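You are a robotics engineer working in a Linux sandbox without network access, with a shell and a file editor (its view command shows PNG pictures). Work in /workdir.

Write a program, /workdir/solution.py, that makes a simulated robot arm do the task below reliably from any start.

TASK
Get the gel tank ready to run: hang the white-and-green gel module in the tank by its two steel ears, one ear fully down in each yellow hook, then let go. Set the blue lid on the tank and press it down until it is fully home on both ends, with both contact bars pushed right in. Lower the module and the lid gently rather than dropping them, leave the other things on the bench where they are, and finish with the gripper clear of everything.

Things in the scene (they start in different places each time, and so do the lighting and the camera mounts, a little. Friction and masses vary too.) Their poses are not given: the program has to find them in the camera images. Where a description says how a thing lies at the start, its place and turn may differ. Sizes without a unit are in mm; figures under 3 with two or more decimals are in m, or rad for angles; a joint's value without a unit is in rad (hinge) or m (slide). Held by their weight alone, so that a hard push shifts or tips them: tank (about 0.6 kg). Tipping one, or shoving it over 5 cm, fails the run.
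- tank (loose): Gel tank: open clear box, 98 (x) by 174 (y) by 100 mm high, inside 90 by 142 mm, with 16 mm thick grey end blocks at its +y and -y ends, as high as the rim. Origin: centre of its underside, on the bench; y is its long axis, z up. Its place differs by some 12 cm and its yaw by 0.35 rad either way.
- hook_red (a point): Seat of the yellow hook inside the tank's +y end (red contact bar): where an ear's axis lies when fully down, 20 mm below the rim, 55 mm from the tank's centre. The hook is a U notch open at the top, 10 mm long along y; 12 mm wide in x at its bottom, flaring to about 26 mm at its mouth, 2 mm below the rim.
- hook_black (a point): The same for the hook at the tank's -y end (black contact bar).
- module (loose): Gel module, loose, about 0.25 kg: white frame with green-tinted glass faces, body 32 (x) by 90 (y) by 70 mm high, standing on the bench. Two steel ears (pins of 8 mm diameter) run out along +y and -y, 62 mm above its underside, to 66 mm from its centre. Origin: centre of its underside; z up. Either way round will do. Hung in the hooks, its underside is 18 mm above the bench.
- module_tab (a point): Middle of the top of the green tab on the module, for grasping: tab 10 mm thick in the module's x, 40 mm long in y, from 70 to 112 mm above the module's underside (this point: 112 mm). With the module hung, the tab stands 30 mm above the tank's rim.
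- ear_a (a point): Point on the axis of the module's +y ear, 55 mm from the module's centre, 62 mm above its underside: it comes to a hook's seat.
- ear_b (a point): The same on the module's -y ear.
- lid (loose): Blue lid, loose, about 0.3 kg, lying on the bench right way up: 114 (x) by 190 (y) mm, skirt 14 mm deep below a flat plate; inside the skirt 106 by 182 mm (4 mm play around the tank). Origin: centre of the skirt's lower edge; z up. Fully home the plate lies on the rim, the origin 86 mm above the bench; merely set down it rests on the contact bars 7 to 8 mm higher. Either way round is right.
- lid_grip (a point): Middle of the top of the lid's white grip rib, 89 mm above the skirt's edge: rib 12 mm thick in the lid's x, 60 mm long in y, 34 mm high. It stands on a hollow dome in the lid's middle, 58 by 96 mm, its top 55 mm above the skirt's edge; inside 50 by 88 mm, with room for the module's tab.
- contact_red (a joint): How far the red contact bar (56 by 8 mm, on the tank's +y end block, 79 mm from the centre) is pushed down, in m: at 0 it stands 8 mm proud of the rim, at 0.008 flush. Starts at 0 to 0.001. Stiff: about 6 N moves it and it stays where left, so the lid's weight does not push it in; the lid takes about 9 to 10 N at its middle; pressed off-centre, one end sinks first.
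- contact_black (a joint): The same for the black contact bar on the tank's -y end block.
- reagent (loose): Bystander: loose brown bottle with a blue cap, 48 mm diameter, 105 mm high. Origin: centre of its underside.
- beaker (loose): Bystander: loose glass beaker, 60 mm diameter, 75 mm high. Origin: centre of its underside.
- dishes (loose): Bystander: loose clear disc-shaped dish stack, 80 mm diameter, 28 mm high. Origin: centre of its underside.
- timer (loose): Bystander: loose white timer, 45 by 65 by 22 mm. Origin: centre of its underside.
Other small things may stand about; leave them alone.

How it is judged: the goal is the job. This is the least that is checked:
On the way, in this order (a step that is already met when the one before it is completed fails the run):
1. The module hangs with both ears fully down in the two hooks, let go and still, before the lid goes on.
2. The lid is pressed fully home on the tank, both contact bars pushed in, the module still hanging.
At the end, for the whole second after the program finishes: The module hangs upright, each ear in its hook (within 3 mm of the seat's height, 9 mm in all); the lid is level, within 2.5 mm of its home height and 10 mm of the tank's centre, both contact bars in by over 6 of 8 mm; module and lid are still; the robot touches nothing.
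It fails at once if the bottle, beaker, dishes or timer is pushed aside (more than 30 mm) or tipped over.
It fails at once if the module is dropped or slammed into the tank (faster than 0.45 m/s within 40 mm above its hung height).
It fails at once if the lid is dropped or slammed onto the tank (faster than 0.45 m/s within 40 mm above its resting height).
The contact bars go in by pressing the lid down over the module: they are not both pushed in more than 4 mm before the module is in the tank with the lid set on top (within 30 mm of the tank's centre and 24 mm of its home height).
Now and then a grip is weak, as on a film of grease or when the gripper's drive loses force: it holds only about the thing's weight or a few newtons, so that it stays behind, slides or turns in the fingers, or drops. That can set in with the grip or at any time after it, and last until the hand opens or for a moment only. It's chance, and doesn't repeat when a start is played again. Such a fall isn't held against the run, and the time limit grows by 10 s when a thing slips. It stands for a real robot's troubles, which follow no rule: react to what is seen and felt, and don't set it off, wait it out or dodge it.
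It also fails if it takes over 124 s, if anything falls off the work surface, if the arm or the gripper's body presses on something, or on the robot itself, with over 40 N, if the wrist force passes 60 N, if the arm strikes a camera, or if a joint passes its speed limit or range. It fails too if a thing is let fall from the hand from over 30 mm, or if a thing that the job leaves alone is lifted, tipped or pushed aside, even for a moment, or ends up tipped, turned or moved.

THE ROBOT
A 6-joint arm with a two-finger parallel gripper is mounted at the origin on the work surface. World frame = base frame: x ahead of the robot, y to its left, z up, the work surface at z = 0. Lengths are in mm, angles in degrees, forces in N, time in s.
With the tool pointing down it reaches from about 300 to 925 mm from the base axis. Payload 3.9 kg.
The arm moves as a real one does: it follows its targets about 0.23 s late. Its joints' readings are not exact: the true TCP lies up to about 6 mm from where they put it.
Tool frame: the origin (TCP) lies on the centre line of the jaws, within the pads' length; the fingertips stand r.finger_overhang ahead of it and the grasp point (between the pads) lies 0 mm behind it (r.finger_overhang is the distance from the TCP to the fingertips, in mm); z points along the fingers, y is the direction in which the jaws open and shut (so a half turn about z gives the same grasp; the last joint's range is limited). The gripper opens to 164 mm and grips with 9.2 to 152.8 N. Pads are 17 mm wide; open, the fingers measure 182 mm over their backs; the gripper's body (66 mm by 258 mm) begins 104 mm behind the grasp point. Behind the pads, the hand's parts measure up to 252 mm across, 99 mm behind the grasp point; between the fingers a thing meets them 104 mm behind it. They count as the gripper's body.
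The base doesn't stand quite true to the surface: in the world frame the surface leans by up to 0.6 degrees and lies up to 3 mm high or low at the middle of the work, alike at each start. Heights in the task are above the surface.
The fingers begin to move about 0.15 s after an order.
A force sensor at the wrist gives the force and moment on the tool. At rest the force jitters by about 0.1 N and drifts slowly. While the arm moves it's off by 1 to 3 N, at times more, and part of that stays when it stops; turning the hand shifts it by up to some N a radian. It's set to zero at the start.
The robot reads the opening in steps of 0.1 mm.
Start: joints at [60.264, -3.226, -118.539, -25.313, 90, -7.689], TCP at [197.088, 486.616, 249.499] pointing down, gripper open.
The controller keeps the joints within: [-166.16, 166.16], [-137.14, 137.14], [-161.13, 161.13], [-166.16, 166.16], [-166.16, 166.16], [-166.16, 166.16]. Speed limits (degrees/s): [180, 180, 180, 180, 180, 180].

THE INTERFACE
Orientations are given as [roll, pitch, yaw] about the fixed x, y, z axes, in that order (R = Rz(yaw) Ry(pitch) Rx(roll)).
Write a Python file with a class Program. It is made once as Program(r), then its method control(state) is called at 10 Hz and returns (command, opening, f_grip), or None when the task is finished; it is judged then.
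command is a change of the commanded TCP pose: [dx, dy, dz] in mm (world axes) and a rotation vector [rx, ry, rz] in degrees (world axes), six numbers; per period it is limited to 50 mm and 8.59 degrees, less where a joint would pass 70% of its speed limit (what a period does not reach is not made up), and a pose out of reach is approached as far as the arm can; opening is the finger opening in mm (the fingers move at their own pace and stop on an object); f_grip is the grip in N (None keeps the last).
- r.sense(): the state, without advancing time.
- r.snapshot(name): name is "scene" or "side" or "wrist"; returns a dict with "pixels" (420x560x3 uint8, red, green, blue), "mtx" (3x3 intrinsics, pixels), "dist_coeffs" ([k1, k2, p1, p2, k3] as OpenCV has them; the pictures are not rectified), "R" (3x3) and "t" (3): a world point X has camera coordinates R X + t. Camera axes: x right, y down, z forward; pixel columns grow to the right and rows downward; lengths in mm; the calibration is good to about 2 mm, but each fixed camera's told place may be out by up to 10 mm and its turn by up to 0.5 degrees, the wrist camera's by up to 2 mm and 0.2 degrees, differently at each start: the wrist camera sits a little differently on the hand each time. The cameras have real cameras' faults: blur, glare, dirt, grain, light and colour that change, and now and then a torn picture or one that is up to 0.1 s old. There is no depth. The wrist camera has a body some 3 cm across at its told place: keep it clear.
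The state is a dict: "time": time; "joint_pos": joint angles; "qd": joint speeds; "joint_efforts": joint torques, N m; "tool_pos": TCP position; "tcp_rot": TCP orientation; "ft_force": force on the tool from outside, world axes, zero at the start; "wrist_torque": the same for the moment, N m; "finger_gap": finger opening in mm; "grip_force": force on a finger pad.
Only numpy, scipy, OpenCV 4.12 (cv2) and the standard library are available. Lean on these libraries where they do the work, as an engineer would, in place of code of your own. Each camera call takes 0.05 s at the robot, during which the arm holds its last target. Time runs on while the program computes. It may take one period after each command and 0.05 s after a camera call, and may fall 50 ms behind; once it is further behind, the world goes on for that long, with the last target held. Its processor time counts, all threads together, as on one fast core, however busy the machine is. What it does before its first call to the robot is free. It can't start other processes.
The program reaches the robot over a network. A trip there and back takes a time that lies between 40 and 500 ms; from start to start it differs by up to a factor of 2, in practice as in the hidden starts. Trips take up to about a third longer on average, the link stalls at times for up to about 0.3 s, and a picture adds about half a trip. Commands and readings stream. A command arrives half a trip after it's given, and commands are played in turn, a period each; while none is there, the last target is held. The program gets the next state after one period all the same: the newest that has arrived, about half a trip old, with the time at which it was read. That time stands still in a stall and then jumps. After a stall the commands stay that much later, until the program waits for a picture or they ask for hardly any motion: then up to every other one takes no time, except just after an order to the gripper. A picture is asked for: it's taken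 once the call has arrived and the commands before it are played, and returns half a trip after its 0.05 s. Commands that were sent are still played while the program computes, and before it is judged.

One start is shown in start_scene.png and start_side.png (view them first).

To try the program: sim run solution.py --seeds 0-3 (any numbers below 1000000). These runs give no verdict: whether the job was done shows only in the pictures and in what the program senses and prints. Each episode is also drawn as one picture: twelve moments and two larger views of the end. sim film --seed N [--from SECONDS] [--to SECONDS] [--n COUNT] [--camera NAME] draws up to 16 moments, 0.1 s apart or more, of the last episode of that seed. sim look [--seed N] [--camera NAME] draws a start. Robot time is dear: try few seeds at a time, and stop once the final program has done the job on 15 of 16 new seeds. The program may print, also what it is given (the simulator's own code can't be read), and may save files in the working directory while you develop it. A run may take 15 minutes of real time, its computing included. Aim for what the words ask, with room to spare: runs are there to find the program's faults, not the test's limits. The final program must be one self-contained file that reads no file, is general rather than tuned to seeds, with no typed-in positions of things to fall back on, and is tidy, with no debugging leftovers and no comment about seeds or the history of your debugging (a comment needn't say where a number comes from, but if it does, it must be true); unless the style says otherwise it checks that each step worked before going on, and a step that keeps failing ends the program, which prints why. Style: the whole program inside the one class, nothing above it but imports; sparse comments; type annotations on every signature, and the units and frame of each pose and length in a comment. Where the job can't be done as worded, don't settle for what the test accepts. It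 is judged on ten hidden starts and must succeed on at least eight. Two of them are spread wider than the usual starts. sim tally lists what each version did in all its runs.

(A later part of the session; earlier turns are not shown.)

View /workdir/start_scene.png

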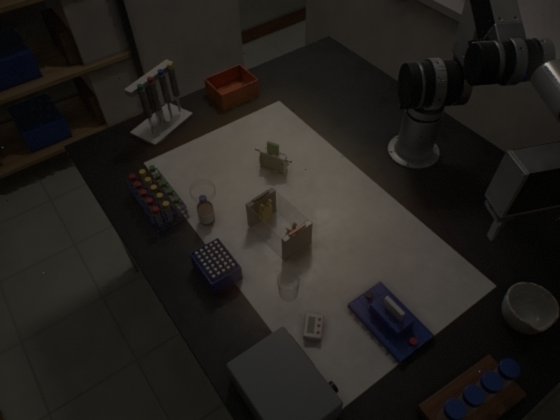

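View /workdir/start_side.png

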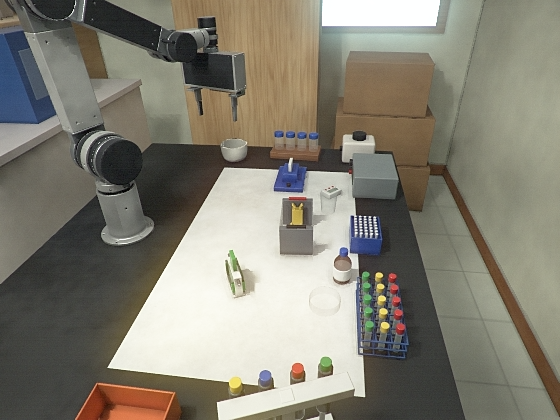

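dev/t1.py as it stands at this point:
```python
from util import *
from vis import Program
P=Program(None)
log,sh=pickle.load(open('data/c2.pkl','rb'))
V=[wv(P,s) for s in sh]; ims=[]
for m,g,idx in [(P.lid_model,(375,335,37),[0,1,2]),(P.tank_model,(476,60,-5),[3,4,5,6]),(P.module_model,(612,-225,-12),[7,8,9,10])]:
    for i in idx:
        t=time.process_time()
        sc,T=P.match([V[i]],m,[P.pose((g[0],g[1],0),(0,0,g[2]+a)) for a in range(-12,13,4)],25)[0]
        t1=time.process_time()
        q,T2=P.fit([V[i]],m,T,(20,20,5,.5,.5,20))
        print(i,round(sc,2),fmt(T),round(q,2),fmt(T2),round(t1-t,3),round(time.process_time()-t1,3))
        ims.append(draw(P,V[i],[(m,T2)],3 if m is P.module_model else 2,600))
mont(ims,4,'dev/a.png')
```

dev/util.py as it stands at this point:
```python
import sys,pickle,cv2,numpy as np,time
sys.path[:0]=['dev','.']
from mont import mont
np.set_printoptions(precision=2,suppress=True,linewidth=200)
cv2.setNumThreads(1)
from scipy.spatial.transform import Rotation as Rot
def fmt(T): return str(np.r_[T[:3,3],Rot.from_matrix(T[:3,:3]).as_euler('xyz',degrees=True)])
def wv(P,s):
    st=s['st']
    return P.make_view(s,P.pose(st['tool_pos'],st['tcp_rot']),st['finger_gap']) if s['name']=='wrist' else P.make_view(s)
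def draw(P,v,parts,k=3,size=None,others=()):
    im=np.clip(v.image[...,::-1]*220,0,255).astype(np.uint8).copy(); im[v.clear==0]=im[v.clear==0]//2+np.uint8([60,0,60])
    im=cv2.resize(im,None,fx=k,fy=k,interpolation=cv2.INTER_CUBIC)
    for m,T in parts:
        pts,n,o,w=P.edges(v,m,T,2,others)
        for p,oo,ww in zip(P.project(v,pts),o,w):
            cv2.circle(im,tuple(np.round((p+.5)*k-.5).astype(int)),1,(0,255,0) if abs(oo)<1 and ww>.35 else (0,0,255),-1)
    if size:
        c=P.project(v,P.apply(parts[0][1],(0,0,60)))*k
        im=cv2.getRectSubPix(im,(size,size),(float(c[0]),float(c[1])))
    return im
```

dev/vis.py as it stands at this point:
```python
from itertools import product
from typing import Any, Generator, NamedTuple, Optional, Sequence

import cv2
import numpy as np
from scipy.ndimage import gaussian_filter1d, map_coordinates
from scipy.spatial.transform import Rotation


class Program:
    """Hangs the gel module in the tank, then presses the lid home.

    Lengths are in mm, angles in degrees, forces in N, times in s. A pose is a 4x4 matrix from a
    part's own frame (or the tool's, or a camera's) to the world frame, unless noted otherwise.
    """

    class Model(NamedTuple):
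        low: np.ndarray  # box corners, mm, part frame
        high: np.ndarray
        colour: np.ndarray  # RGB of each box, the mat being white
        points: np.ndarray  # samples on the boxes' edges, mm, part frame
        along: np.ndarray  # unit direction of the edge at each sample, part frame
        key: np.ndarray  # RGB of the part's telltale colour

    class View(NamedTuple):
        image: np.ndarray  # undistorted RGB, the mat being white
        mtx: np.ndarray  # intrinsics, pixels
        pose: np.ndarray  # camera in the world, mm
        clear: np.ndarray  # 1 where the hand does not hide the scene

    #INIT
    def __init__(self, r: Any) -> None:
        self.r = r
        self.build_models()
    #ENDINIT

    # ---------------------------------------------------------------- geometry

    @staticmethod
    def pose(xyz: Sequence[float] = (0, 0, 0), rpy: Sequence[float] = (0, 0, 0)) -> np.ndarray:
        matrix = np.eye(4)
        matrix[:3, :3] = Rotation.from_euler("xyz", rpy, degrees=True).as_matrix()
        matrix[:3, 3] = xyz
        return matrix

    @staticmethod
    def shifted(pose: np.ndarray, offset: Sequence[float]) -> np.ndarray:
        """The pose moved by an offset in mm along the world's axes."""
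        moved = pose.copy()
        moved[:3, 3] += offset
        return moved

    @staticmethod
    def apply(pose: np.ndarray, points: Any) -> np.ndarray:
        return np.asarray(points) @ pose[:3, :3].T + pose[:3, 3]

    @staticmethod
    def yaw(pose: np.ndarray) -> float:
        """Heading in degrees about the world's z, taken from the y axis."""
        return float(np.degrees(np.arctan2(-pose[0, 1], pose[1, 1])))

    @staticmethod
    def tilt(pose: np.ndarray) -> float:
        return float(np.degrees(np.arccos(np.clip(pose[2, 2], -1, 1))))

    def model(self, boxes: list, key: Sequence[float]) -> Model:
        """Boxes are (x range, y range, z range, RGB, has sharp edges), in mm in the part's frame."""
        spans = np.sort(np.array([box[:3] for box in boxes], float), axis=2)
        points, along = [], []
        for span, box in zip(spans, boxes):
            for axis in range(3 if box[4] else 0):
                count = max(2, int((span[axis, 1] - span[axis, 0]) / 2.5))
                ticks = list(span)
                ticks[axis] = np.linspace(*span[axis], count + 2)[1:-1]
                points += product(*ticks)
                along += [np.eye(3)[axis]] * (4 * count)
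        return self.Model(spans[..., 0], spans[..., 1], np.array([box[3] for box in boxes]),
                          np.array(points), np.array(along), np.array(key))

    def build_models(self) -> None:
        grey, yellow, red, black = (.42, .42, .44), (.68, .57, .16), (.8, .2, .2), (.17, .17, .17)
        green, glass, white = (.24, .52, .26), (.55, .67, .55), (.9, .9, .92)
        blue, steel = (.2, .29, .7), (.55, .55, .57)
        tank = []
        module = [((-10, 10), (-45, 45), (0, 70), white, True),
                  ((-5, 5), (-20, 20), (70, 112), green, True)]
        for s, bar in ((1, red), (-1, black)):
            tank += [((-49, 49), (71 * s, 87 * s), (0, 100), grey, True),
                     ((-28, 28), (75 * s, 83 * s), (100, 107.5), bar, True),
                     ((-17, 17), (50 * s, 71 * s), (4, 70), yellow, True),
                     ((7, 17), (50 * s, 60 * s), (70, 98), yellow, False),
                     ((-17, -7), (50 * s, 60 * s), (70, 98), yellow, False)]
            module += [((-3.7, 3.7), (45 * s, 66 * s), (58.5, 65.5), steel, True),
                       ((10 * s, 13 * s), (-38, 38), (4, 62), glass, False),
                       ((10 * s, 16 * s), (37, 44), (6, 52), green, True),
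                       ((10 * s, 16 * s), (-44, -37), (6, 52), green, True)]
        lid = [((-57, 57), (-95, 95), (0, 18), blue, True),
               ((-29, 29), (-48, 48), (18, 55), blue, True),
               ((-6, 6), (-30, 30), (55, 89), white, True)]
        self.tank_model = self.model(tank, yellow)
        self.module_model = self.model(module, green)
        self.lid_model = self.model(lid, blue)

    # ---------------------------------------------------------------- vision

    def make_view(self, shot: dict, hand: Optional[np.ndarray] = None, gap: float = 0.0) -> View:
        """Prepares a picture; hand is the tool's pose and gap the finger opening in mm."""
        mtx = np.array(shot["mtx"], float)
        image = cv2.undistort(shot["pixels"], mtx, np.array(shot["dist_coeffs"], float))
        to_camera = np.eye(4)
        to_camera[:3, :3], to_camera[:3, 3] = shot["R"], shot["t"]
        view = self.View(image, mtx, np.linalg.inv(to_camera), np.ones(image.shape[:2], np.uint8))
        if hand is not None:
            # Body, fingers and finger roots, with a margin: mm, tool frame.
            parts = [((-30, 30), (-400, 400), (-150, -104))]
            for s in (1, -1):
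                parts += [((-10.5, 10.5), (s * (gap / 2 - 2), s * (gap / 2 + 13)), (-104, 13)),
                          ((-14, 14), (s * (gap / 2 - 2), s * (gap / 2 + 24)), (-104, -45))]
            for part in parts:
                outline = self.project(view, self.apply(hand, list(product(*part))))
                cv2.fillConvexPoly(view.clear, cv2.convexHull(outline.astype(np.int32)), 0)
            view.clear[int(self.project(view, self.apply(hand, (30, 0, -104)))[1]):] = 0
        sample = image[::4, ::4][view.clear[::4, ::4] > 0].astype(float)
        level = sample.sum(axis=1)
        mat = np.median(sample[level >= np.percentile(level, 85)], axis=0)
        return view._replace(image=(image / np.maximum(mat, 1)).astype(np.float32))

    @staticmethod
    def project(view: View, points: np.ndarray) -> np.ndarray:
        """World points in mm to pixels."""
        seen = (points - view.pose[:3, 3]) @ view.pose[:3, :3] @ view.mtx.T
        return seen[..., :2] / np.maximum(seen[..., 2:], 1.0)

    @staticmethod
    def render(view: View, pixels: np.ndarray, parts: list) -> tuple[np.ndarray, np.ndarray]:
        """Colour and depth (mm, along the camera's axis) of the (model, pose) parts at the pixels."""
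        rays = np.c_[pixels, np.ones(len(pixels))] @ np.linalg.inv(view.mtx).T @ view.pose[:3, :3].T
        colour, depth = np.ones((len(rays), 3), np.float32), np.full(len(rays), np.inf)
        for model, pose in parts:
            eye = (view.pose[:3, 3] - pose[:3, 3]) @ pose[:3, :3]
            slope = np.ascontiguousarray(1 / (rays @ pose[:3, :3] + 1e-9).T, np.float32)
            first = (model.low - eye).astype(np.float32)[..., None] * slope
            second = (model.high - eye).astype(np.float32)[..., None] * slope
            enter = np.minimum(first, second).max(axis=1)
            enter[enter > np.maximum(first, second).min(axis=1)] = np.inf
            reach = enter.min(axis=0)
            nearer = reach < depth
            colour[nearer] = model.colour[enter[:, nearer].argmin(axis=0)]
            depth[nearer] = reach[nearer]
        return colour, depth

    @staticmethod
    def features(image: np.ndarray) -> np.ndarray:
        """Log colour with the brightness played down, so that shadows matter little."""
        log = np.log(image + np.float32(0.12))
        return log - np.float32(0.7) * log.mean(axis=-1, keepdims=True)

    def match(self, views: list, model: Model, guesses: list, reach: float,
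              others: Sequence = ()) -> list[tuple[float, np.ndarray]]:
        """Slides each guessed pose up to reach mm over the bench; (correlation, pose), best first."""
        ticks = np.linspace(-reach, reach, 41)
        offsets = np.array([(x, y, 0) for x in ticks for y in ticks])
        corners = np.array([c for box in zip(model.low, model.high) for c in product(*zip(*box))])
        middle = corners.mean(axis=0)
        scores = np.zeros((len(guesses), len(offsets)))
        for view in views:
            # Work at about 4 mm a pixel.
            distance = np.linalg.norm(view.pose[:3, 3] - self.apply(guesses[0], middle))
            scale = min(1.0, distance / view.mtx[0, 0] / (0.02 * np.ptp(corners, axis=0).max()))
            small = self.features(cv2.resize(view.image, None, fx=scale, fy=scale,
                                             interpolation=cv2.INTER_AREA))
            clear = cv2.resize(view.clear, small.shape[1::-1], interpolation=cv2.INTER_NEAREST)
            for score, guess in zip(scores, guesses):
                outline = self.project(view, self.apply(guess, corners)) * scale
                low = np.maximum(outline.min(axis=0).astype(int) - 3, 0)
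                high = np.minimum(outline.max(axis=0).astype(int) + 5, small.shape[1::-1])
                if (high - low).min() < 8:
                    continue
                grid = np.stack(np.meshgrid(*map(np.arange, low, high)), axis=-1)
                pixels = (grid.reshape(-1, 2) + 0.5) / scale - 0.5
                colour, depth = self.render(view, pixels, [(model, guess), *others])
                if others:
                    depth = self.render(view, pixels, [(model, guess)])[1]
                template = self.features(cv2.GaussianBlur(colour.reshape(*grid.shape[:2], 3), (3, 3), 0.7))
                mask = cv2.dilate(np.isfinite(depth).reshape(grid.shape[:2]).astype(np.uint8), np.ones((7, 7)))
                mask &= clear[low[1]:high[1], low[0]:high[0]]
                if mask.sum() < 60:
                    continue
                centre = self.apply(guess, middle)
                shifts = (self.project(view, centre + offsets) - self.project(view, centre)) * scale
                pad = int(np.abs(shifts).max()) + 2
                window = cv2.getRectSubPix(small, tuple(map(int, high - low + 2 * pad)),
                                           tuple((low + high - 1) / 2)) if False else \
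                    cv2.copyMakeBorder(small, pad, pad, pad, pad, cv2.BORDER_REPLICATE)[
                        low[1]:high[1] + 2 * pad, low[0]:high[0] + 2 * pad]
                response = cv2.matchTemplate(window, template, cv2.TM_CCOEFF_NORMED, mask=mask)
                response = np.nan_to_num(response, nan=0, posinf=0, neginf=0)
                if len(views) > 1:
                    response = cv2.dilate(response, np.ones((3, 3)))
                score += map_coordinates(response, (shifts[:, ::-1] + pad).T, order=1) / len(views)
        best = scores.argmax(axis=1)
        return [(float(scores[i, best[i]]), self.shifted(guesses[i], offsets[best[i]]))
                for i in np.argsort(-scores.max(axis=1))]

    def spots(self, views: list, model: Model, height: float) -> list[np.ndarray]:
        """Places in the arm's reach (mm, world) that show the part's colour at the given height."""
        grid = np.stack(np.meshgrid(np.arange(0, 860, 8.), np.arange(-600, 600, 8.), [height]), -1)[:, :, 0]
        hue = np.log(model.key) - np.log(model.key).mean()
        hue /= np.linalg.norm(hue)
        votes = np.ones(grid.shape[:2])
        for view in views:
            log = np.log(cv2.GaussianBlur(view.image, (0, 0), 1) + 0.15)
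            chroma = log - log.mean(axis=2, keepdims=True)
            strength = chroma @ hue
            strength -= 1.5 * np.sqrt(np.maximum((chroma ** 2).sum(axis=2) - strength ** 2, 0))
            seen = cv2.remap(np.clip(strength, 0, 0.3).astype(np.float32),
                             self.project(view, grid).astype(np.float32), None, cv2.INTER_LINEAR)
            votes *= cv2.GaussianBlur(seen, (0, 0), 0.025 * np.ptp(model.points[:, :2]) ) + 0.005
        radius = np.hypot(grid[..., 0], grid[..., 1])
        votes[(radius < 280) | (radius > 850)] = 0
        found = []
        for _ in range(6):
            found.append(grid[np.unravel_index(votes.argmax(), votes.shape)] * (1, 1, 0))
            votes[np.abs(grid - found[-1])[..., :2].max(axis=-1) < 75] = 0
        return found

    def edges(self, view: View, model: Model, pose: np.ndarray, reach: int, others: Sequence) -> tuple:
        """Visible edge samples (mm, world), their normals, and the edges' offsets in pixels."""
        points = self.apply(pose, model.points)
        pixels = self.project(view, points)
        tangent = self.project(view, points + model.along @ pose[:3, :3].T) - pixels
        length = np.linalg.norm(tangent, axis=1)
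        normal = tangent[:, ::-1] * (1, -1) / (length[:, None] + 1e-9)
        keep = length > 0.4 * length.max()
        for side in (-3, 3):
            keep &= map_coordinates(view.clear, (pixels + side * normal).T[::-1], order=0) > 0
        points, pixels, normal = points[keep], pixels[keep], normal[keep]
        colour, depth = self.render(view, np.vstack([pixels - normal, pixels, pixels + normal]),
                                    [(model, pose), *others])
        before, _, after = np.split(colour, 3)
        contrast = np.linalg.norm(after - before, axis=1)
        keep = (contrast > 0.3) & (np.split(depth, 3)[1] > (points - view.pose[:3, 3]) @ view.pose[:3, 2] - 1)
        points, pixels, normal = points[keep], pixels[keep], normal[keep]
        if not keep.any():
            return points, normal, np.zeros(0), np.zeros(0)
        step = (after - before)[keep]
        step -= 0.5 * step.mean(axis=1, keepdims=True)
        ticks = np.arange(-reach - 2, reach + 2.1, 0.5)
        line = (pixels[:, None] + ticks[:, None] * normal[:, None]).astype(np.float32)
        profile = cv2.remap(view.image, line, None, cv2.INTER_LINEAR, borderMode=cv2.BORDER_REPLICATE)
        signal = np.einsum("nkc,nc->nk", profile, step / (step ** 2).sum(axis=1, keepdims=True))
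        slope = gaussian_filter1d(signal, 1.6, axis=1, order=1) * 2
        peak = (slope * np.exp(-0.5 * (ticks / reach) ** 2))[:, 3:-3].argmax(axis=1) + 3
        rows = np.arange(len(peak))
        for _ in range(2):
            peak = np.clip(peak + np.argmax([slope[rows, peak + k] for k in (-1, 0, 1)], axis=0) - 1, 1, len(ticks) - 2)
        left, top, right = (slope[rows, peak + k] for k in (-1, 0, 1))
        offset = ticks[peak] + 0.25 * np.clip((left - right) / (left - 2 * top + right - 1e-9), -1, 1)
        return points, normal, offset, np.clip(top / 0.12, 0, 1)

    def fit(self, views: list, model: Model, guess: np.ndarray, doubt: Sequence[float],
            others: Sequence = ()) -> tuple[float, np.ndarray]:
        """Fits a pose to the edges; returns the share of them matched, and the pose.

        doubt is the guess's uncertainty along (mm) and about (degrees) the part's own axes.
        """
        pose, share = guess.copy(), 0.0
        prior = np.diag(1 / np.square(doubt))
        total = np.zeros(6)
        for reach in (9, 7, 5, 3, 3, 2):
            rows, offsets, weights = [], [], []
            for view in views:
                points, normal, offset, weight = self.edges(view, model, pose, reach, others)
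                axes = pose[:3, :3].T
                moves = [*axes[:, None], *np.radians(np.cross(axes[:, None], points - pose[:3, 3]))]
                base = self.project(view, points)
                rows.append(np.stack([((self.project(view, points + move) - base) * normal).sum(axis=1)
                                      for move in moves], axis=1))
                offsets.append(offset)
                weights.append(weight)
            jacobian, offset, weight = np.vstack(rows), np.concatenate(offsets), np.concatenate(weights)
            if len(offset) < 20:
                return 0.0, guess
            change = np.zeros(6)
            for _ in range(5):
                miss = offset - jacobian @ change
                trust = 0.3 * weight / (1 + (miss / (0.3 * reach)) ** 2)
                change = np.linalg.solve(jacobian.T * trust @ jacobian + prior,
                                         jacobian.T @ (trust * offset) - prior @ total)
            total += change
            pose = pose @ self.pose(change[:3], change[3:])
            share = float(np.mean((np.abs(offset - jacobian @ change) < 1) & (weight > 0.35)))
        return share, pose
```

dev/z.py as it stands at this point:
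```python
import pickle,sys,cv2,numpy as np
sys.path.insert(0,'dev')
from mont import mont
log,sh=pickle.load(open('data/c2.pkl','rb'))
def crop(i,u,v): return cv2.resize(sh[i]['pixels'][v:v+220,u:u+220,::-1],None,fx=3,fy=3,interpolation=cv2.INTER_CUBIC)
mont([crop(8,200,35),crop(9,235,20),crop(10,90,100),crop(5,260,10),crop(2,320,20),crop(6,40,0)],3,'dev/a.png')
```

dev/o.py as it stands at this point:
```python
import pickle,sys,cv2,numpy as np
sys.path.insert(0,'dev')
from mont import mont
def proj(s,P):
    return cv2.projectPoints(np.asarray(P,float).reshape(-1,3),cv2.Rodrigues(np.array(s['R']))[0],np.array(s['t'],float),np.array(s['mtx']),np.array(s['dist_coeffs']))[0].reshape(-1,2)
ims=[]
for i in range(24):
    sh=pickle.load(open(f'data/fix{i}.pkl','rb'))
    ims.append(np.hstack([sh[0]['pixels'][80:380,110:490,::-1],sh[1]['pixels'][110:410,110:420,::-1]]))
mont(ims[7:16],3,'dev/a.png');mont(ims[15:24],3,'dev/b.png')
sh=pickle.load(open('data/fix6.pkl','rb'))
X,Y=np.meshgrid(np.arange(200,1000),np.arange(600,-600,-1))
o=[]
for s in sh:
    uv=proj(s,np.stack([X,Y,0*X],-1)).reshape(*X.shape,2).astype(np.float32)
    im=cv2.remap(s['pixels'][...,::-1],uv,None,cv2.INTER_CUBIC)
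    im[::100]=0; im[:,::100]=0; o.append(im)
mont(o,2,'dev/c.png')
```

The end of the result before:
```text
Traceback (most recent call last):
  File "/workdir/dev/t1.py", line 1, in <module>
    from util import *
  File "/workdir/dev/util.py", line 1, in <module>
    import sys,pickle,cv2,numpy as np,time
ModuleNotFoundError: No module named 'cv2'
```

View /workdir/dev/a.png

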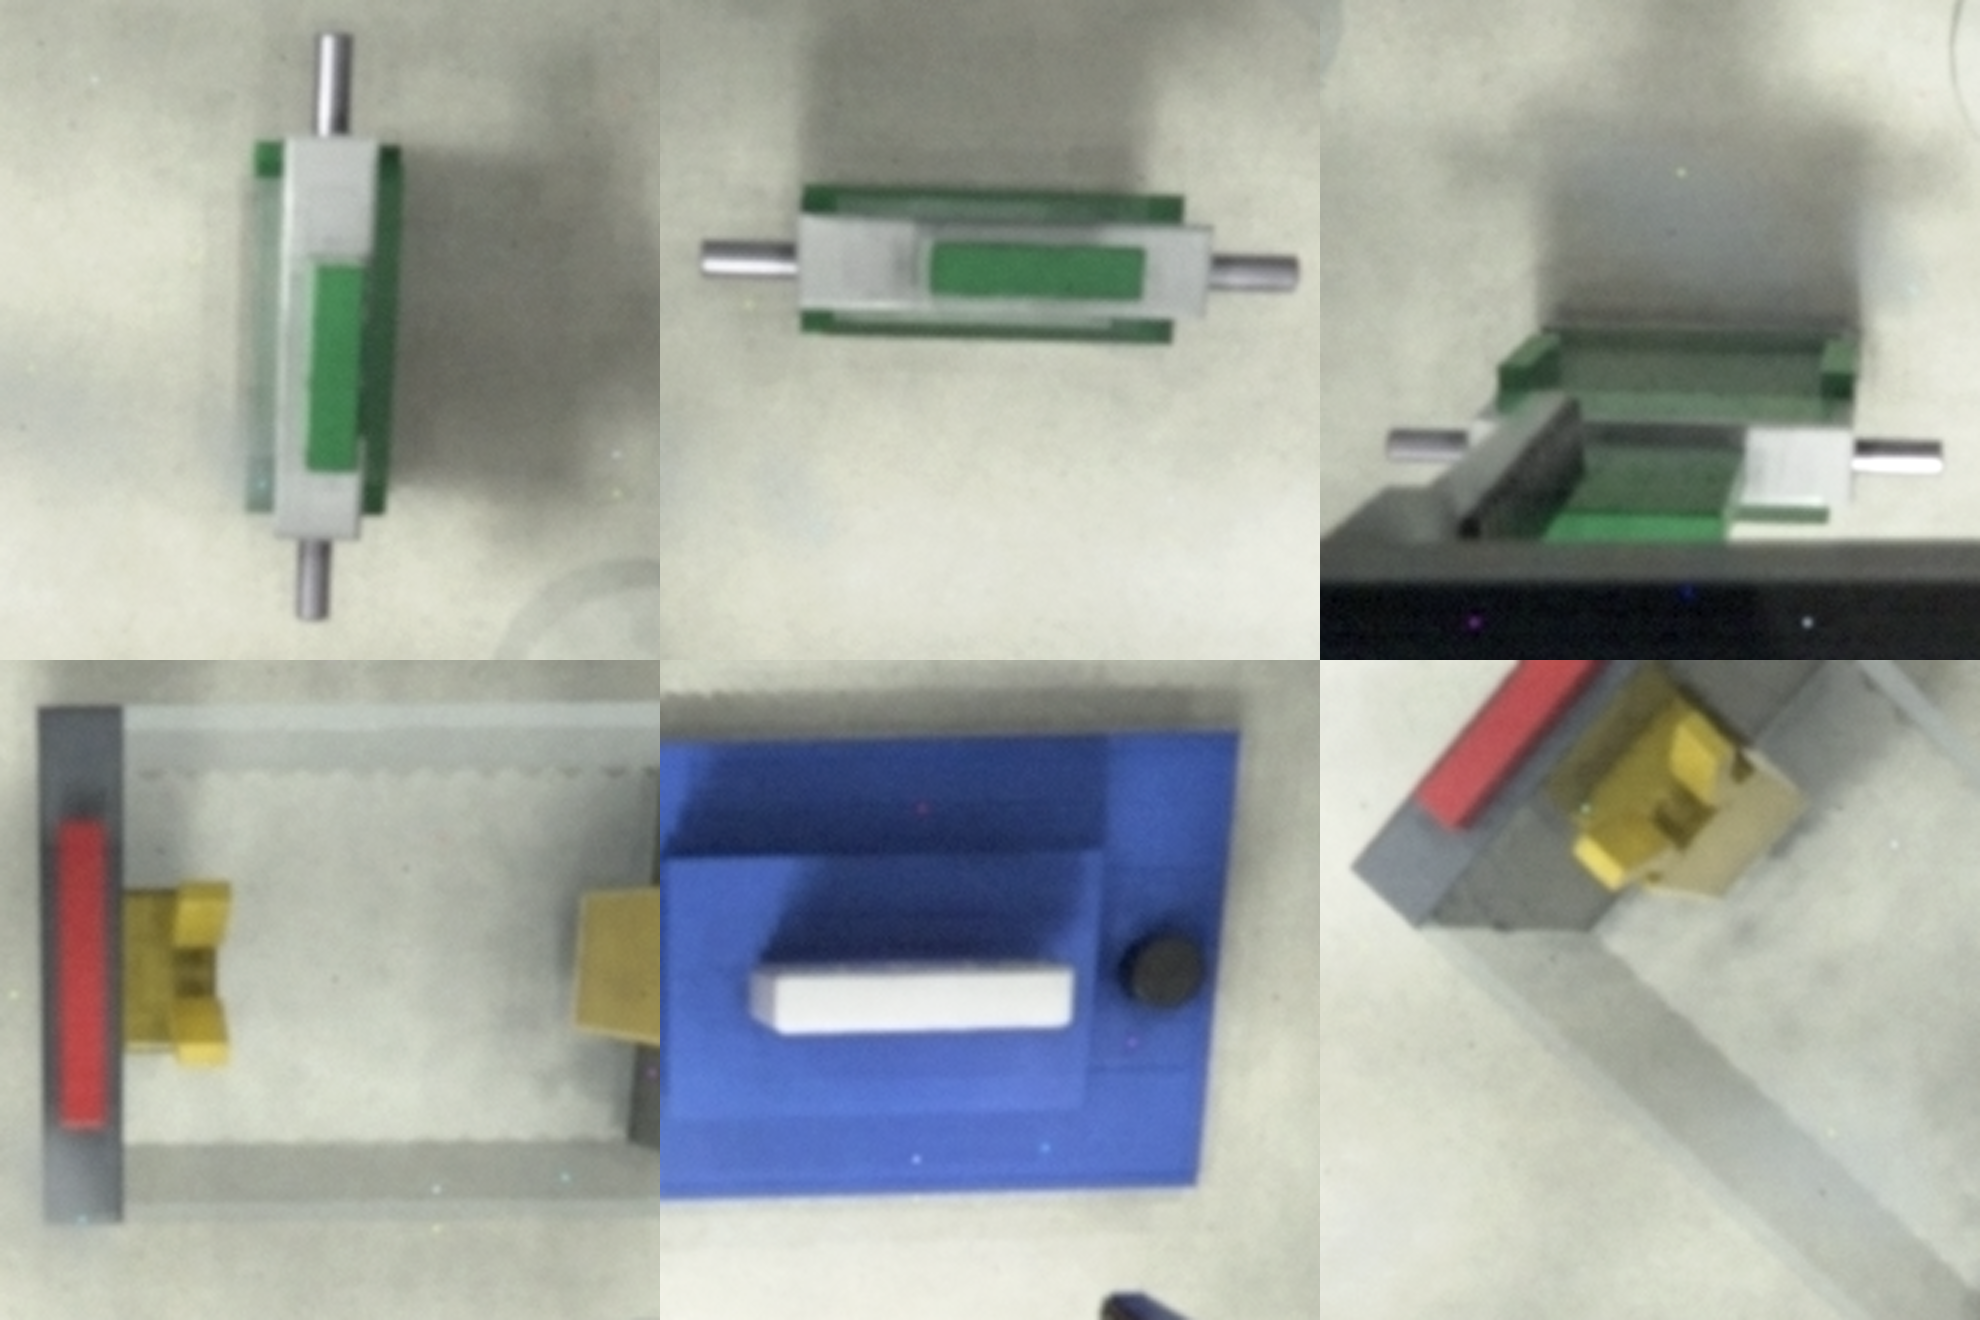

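```bash
cd /workdir; python3 dev/t1.py
```

View /workdir/dev/a.png

```text
0 0.77 [375.   341.25   0.     0.     0.    37.  ] 0.84 [373.26 342.53   8.14   0.15  -0.5   38.3 ] 0.106 0.038
1 0.77 [373.75 343.75   0.     0.     0.    41.  ] 0.89 [373.19 342.46   7.82   0.16  -0.47  38.29] 0.097 0.035
2 0.77 [375. 340.   0.   0.   0.  37.] 0.86 [372.47 342.06   7.34   0.23  -0.33  38.36] 0.098 0.036
3 0.83 [479.75  62.5    0.     0.     0.    -5.  ] 0.59 [479.76  60.04   6.57  -0.04  -0.03  -4.64] 0.104 0.037
4 0.86 [479.75  60.     0.     0.     0.    -5.  ] 0.67 [479.36  59.13   8.58  -0.35  -0.06  -4.72] 0.101 0.034
5 0.87 [479.75  60.     0.     0.     0.    -5.  ] 0.8 [478.91  58.29   4.39  -0.79   0.08  -4.76] 0.099 0.037
6 0.73 [478.5   61.25   0.     0.     0.    -5.  ] 0.44 [479.7   60.01   7.39   0.48  -0.1   -4.57] 0.12 0.038
7 0.61 [ 613.25 -205.      0.      0.      0.    -12.  ] 0.61 [ 611.27 -205.72    3.13    0.09    0.13  -13.68] 0.096 0.033
8 0.62 [ 613.25 -206.25    0.      0.      0.    -16.  ] 0.69 [ 611.19 -205.76    3.41    0.07    0.13  -13.48] 0.095 0.034
9 0.64 [ 610.75 -206.25    0.      0.      0.    -12.  ] 0.64 [ 610.33 -205.74    2.75    0.14    0.45  -13.57] 0.096 0.032
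10 0.55 [ 613.25 -203.75    0.      0.      0.    -12.  ] 0.58 [ 614.2  -207.2     2.34   -0.05   -0.01  -12.96] 0.098 0.027
```

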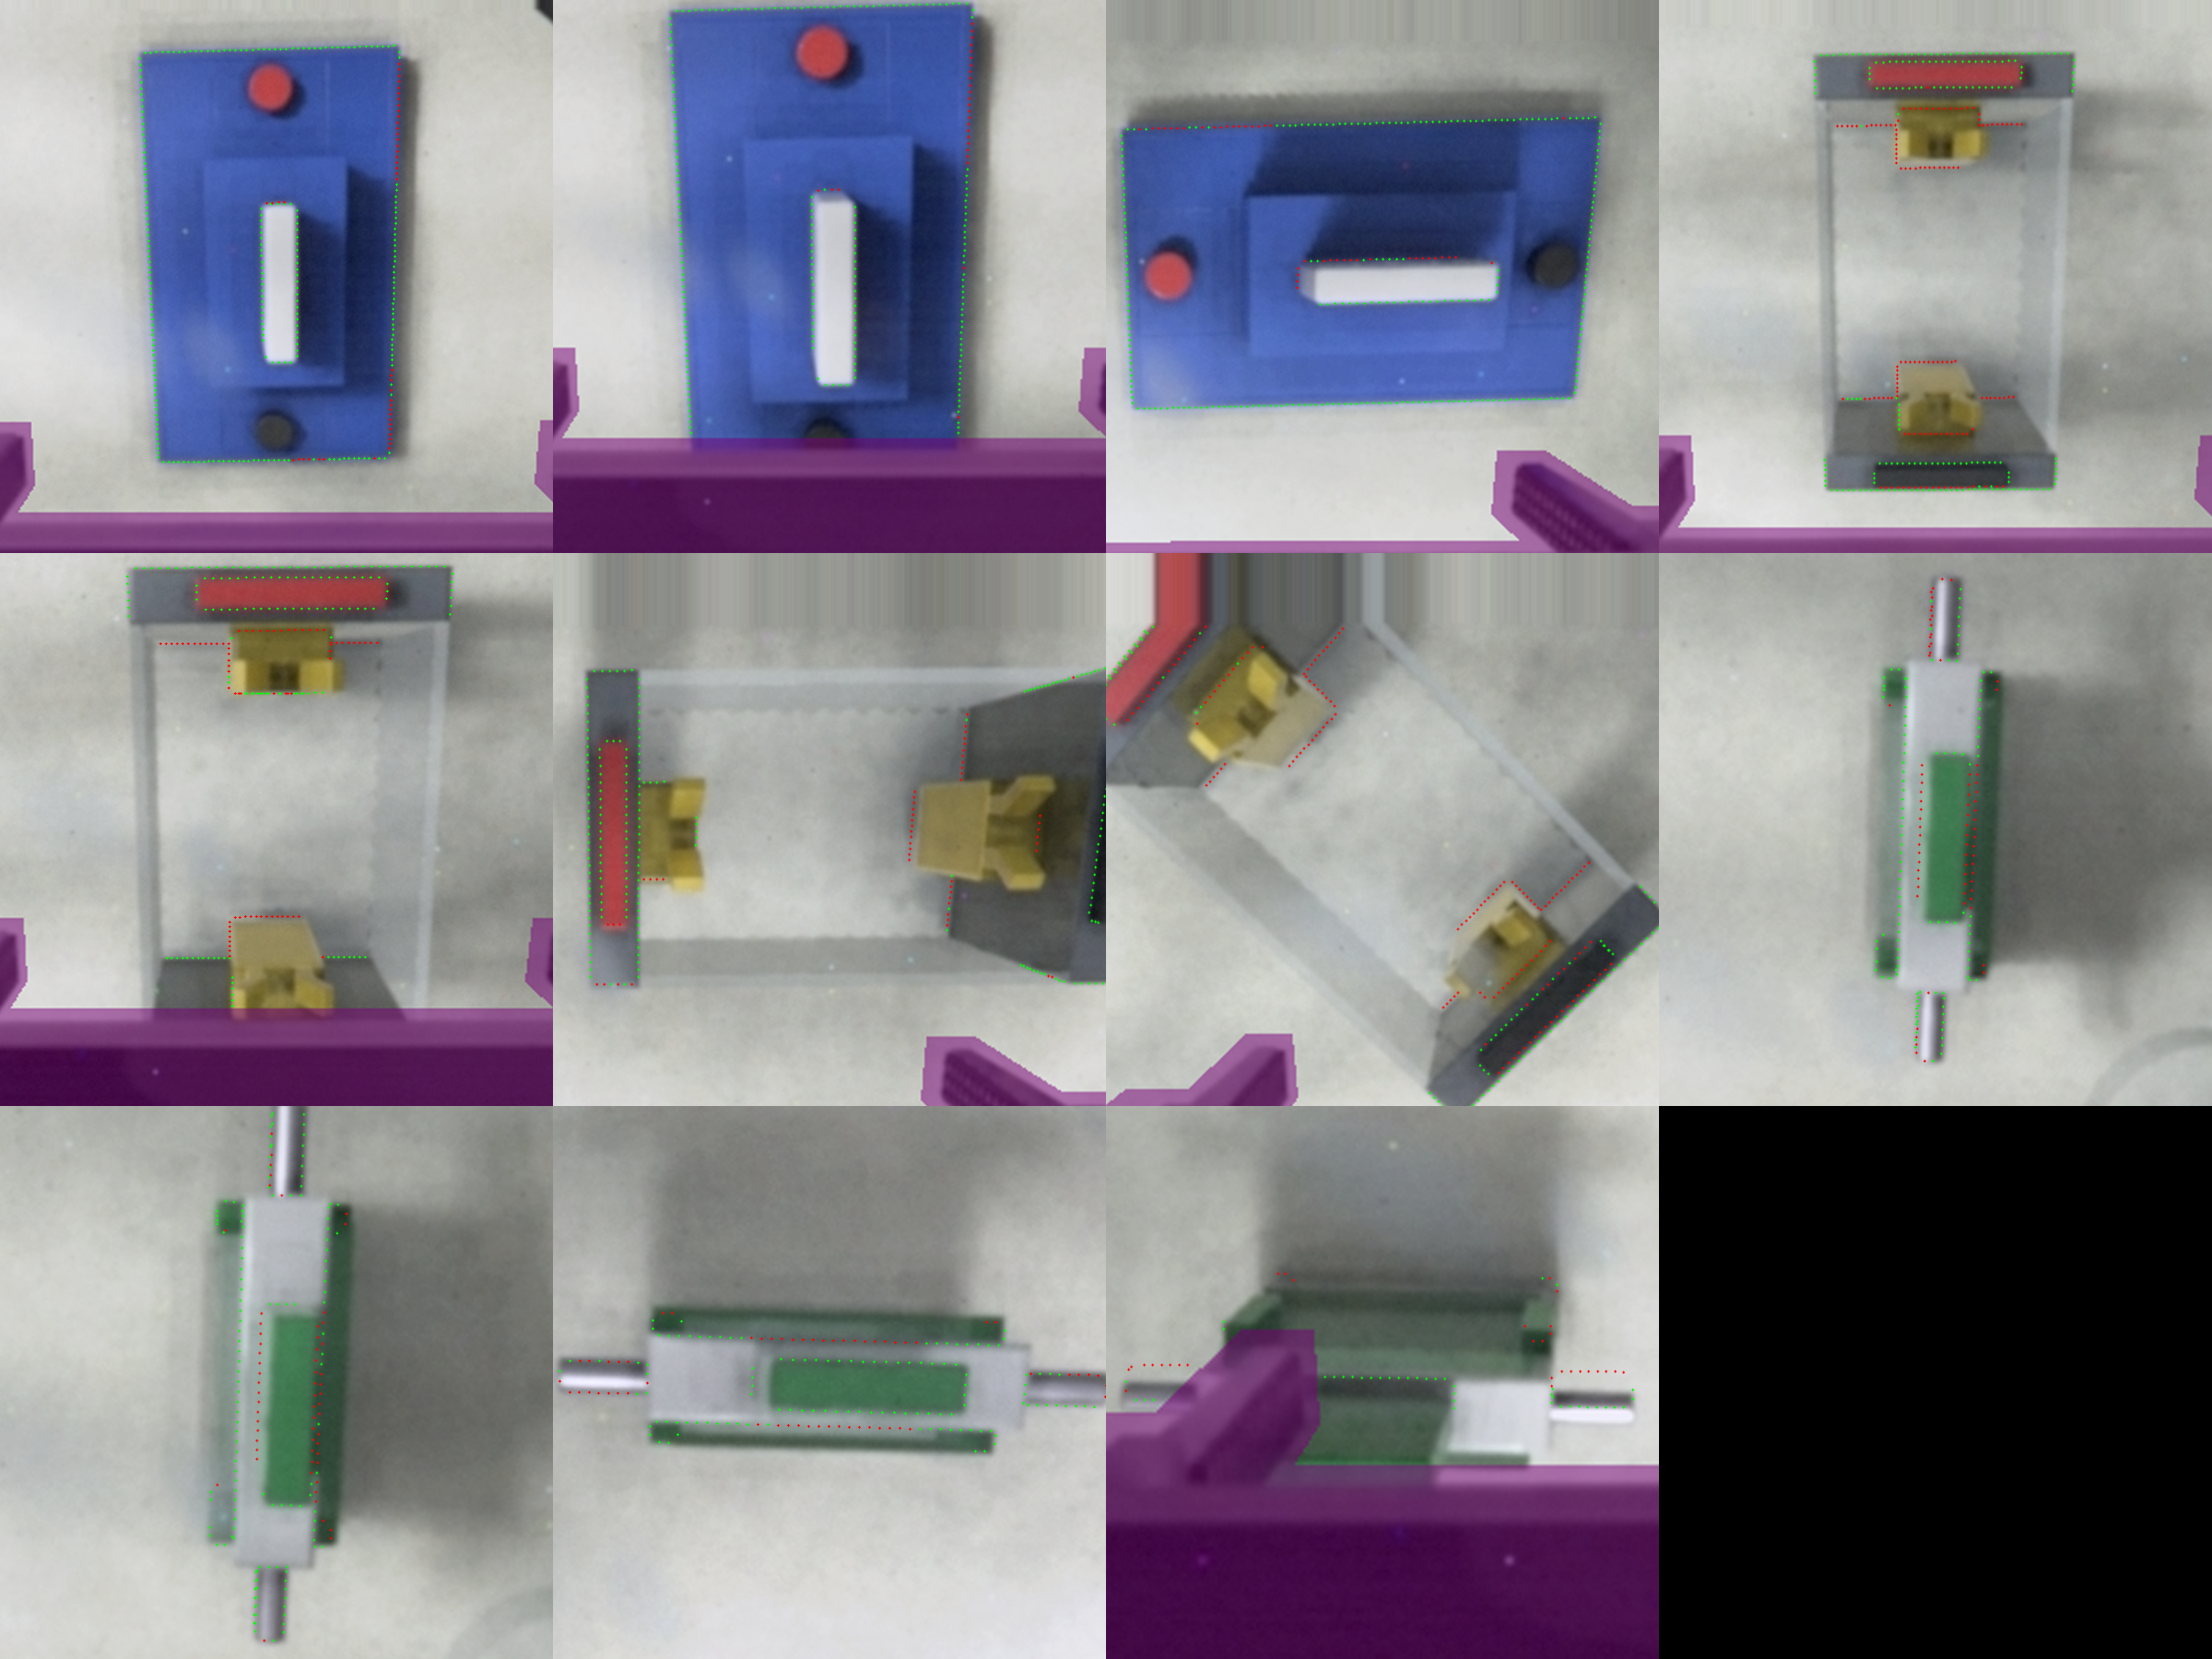

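```bash
cd /workdir; python3 - <<'E'
s=open('dev/vis.py').read()
s=s.replace('''            enter = np.minimum(first, second).max(axis=1)
            enter[enter > np.maximum(first, second).min(axis=1)] = np.inf
''','''            near = np.minimum(first, second)
            # A face seen at a grazing angle mirrors what lies beyond it, so it counts as a miss.
            enter = np.where(np.abs(slope) > 6, 0, near).max(axis=1)
            enter[(enter < near.max(axis=1)) | (enter > np.maximum(first, second).min(axis=1))] = np.inf
''')
s=s.replace('''cv2.getRectSubPix(small, tuple(map(int, high - low + 2 * pad)),
                                           tuple((low + high - 1) / 2)) if False else \\
                    cv2.copyMakeBorder''','cv2.copyMakeBorder')
open('dev/vis.py','w').write(s)
E
cat > dev/t2.py <<'E'
from util import *
from vis import Program
P=Program(None)
log,sh=pickle.load(open('data/c2.pkl','rb'))
V=[wv(P,s) for s in sh]
grey, yellow, red, black = (.42, .42, .44), (.68, .57, .16), (.8, .2, .2), (.17, .17, .17)
green, glass, white = (.24, .52, .26), (.55, .67, .55), (.9, .9, .92)
blue, steel = (.2, .29, .7), (.55, .55, .57)
def tank(p):
    t=[]
    for s,bar in ((1,red),(-1,black)):
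        t += [((-49, 49), (71 * s, 87 * s), (p['b'], 100), grey, True),((-28, 28), (75 * s, 83 * s), (100, p['bar']), bar, True),
          ((-p['w'], p['w']), (p['y'] * s, 71 * s), (p['z0'], p['z1']), yellow, True),((7, 17), (50 * s, 60 * s), (70, 98), yellow, False),((-17, -7), (50 * s, 60 * s), (70, 98), yellow, False)]
    return P.model(t,yellow)
def mod(p):
    t=[((-p['w'], p['w']), (-45, 45), (0, 70), white, True),((-5, 5), (-20, 20), (70, 112), green, True)]
    for s in (1,-1):
        t+=[((-3.7, 3.7), (45 * s, 66 * s), (59, 65), steel, True),((p['w'] * s, p['g'] * s), (-p['gy'], p['gy']), (4, p['gz']), glass, False),
           ((p['w'] * s, p['x'] * s), (p['y0'], p['y1']), (p['z0'], p['z1']), green, True),((p['w'] * s, p['x'] * s), (-p['y0'], -p['y1']), (p['z0'], p['z1']), green, True)]
    return P.model(t,green)
def lid(p): return P.model([((-57, 57), (-95, 95), (0, p['z']), blue, True),((-29, 29), (-48, 48), (18, 55), blue, True),((-6, 6), (-30, 30), (55, 89), white, True)],blue)
for f,p,T,idx in [(tank,dict(b=2,bar=107.5,w=16,y=50,z0=20,z1=72),P.pose((479.5,59.5,6),(0,0,-4.7)),[3,4,5,6]),(mod,dict(w=10,g=13,gy=38,gz=62,x=16,y0=37,y1=44,z0=6,z1=52),P.pose((611,-205.7,3),(0,0,-13.5)),[7,8,9,10]),(lid,dict(z=18),P.pose((373,342.4,7),(0,0,38.3)),[0,1,2])]:
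    def ev(p):
        m=f(p); c=[]
        for i in idx:
            q,T2=P.fit([V[i]],m,T,(20,20,5,.5,.5,20)); _,_,o,w=P.edges(V[i],m,T2,2,()); c.append(np.mean(np.exp(-o**2/.7)*w))
        return np.mean(c)
    b=ev(p)
    for st in (4,2,1,1):
        for k in p:
            for d in (st,-st):
                q=dict(p);q[k]+=d*(1 if k[0] in 'zb' or k=='gz' else .5);e=ev(q)
                if e>b+.002:b,p=e,q;break
    print(p,b)
    for i in idx:
        q,T2=P.fit([V[i]],f(p),T,(20,20,5,.5,.5,20));print(round(q,2),fmt(T2))
E
python3 dev/t2.py
cat > dev/t3.py <<'E'
from util import *
from vis import Program
P=Program(None); ims=[]
for i in range(24):
    V=[wv(P,s) for s in pickle.load(open(f'data/fix{i}.pkl','rb'))]
    out=[];parts=[];t=time.process_time()
    for m,h,yaws in [(P.tank_model,60,range(-40,41,10)),(P.module_model,80,range(-90,90,15)),(P.lid_model,25,range(-90,90,15))]:
        R=[P.match(V,m,[P.pose(p,(0,0,a)) for a in yaws],70)[0] for p in P.spots(V,m,h)]
        k=int(np.argmax([r[0] for r in R])); T=R[k][1]
        sec=max([r[0] for r in R if np.linalg.norm(r[1][:2,3]-T[:2,3])>60])
        out.append(f"{k} {R[k][0]:.2f}/{sec:.2f} {T[0,3]:4.0f} {T[1,3]:4.0f} {P.yaw(T):3.0f}"); parts.append((m,T))
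    print(i,' | '.join(out),round(time.process_time()-t,2))
    ims.append(draw(P,V[0],parts,2)[160:760,260:920])
mont([cv2.resize(i,None,fx=.6,fy=.6,interpolation=cv2.INTER_AREA) for i in ims],6,'dev/a.png')
E
python3 dev/t3.py
```

View /workdir/dev/a.png

```text
{'b': 8, 'bar': 109.5, 'w': 15.0, 'y': 50, 'z0': 20, 'z1': 76} 0.7010184566297089
0.85 [479.69  60.73   6.43   0.5    0.01  -4.61]
0.88 [479.64  60.56   6.41   0.47  -0.06  -4.65]
0.91 [478.78  60.66   5.72   0.52   0.13  -4.66]
0.61 [479.5   59.59   7.01   0.29   0.02  -4.59]
{'w': 10, 'g': 15.0, 'gy': 40.0, 'gz': 58, 'x': 16, 'y0': 37, 'y1': 44, 'z0': 2, 'z1': 51} 0.5564424084320234
0.69 [ 610.98 -205.63    4.05    0.09    0.4   -13.68]
0.78 [ 610.96 -205.64    4.22    0.12    0.35  -13.5 ]
0.65 [ 610.38 -205.72    3.57    0.19    0.43  -13.59]
0.55 [ 614.61 -207.38    3.92    0.02    0.06  -13.09]
{'z': 19} 0.7465635780849625
0.85 [373.26 342.53   7.31   0.17  -0.67  38.29]
0.82 [373.22 342.42   7.2    0.25  -0.6   38.26]
0.88 [372.51 342.13   6.59   0.35  -0.45  38.35]
Traceback (most recent call last):
  File "/workdir/dev/t3.py", line 5, in <module>
    V=[wv(P,s) for s in pickle.load(open(f'data/fix{i}.pkl','rb'))]
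       ~~^^^^^
  File "/workdir/dev/util.py", line 9, in wv
    st=s['st']
       ~^^^^^^
KeyError: 'st'
```

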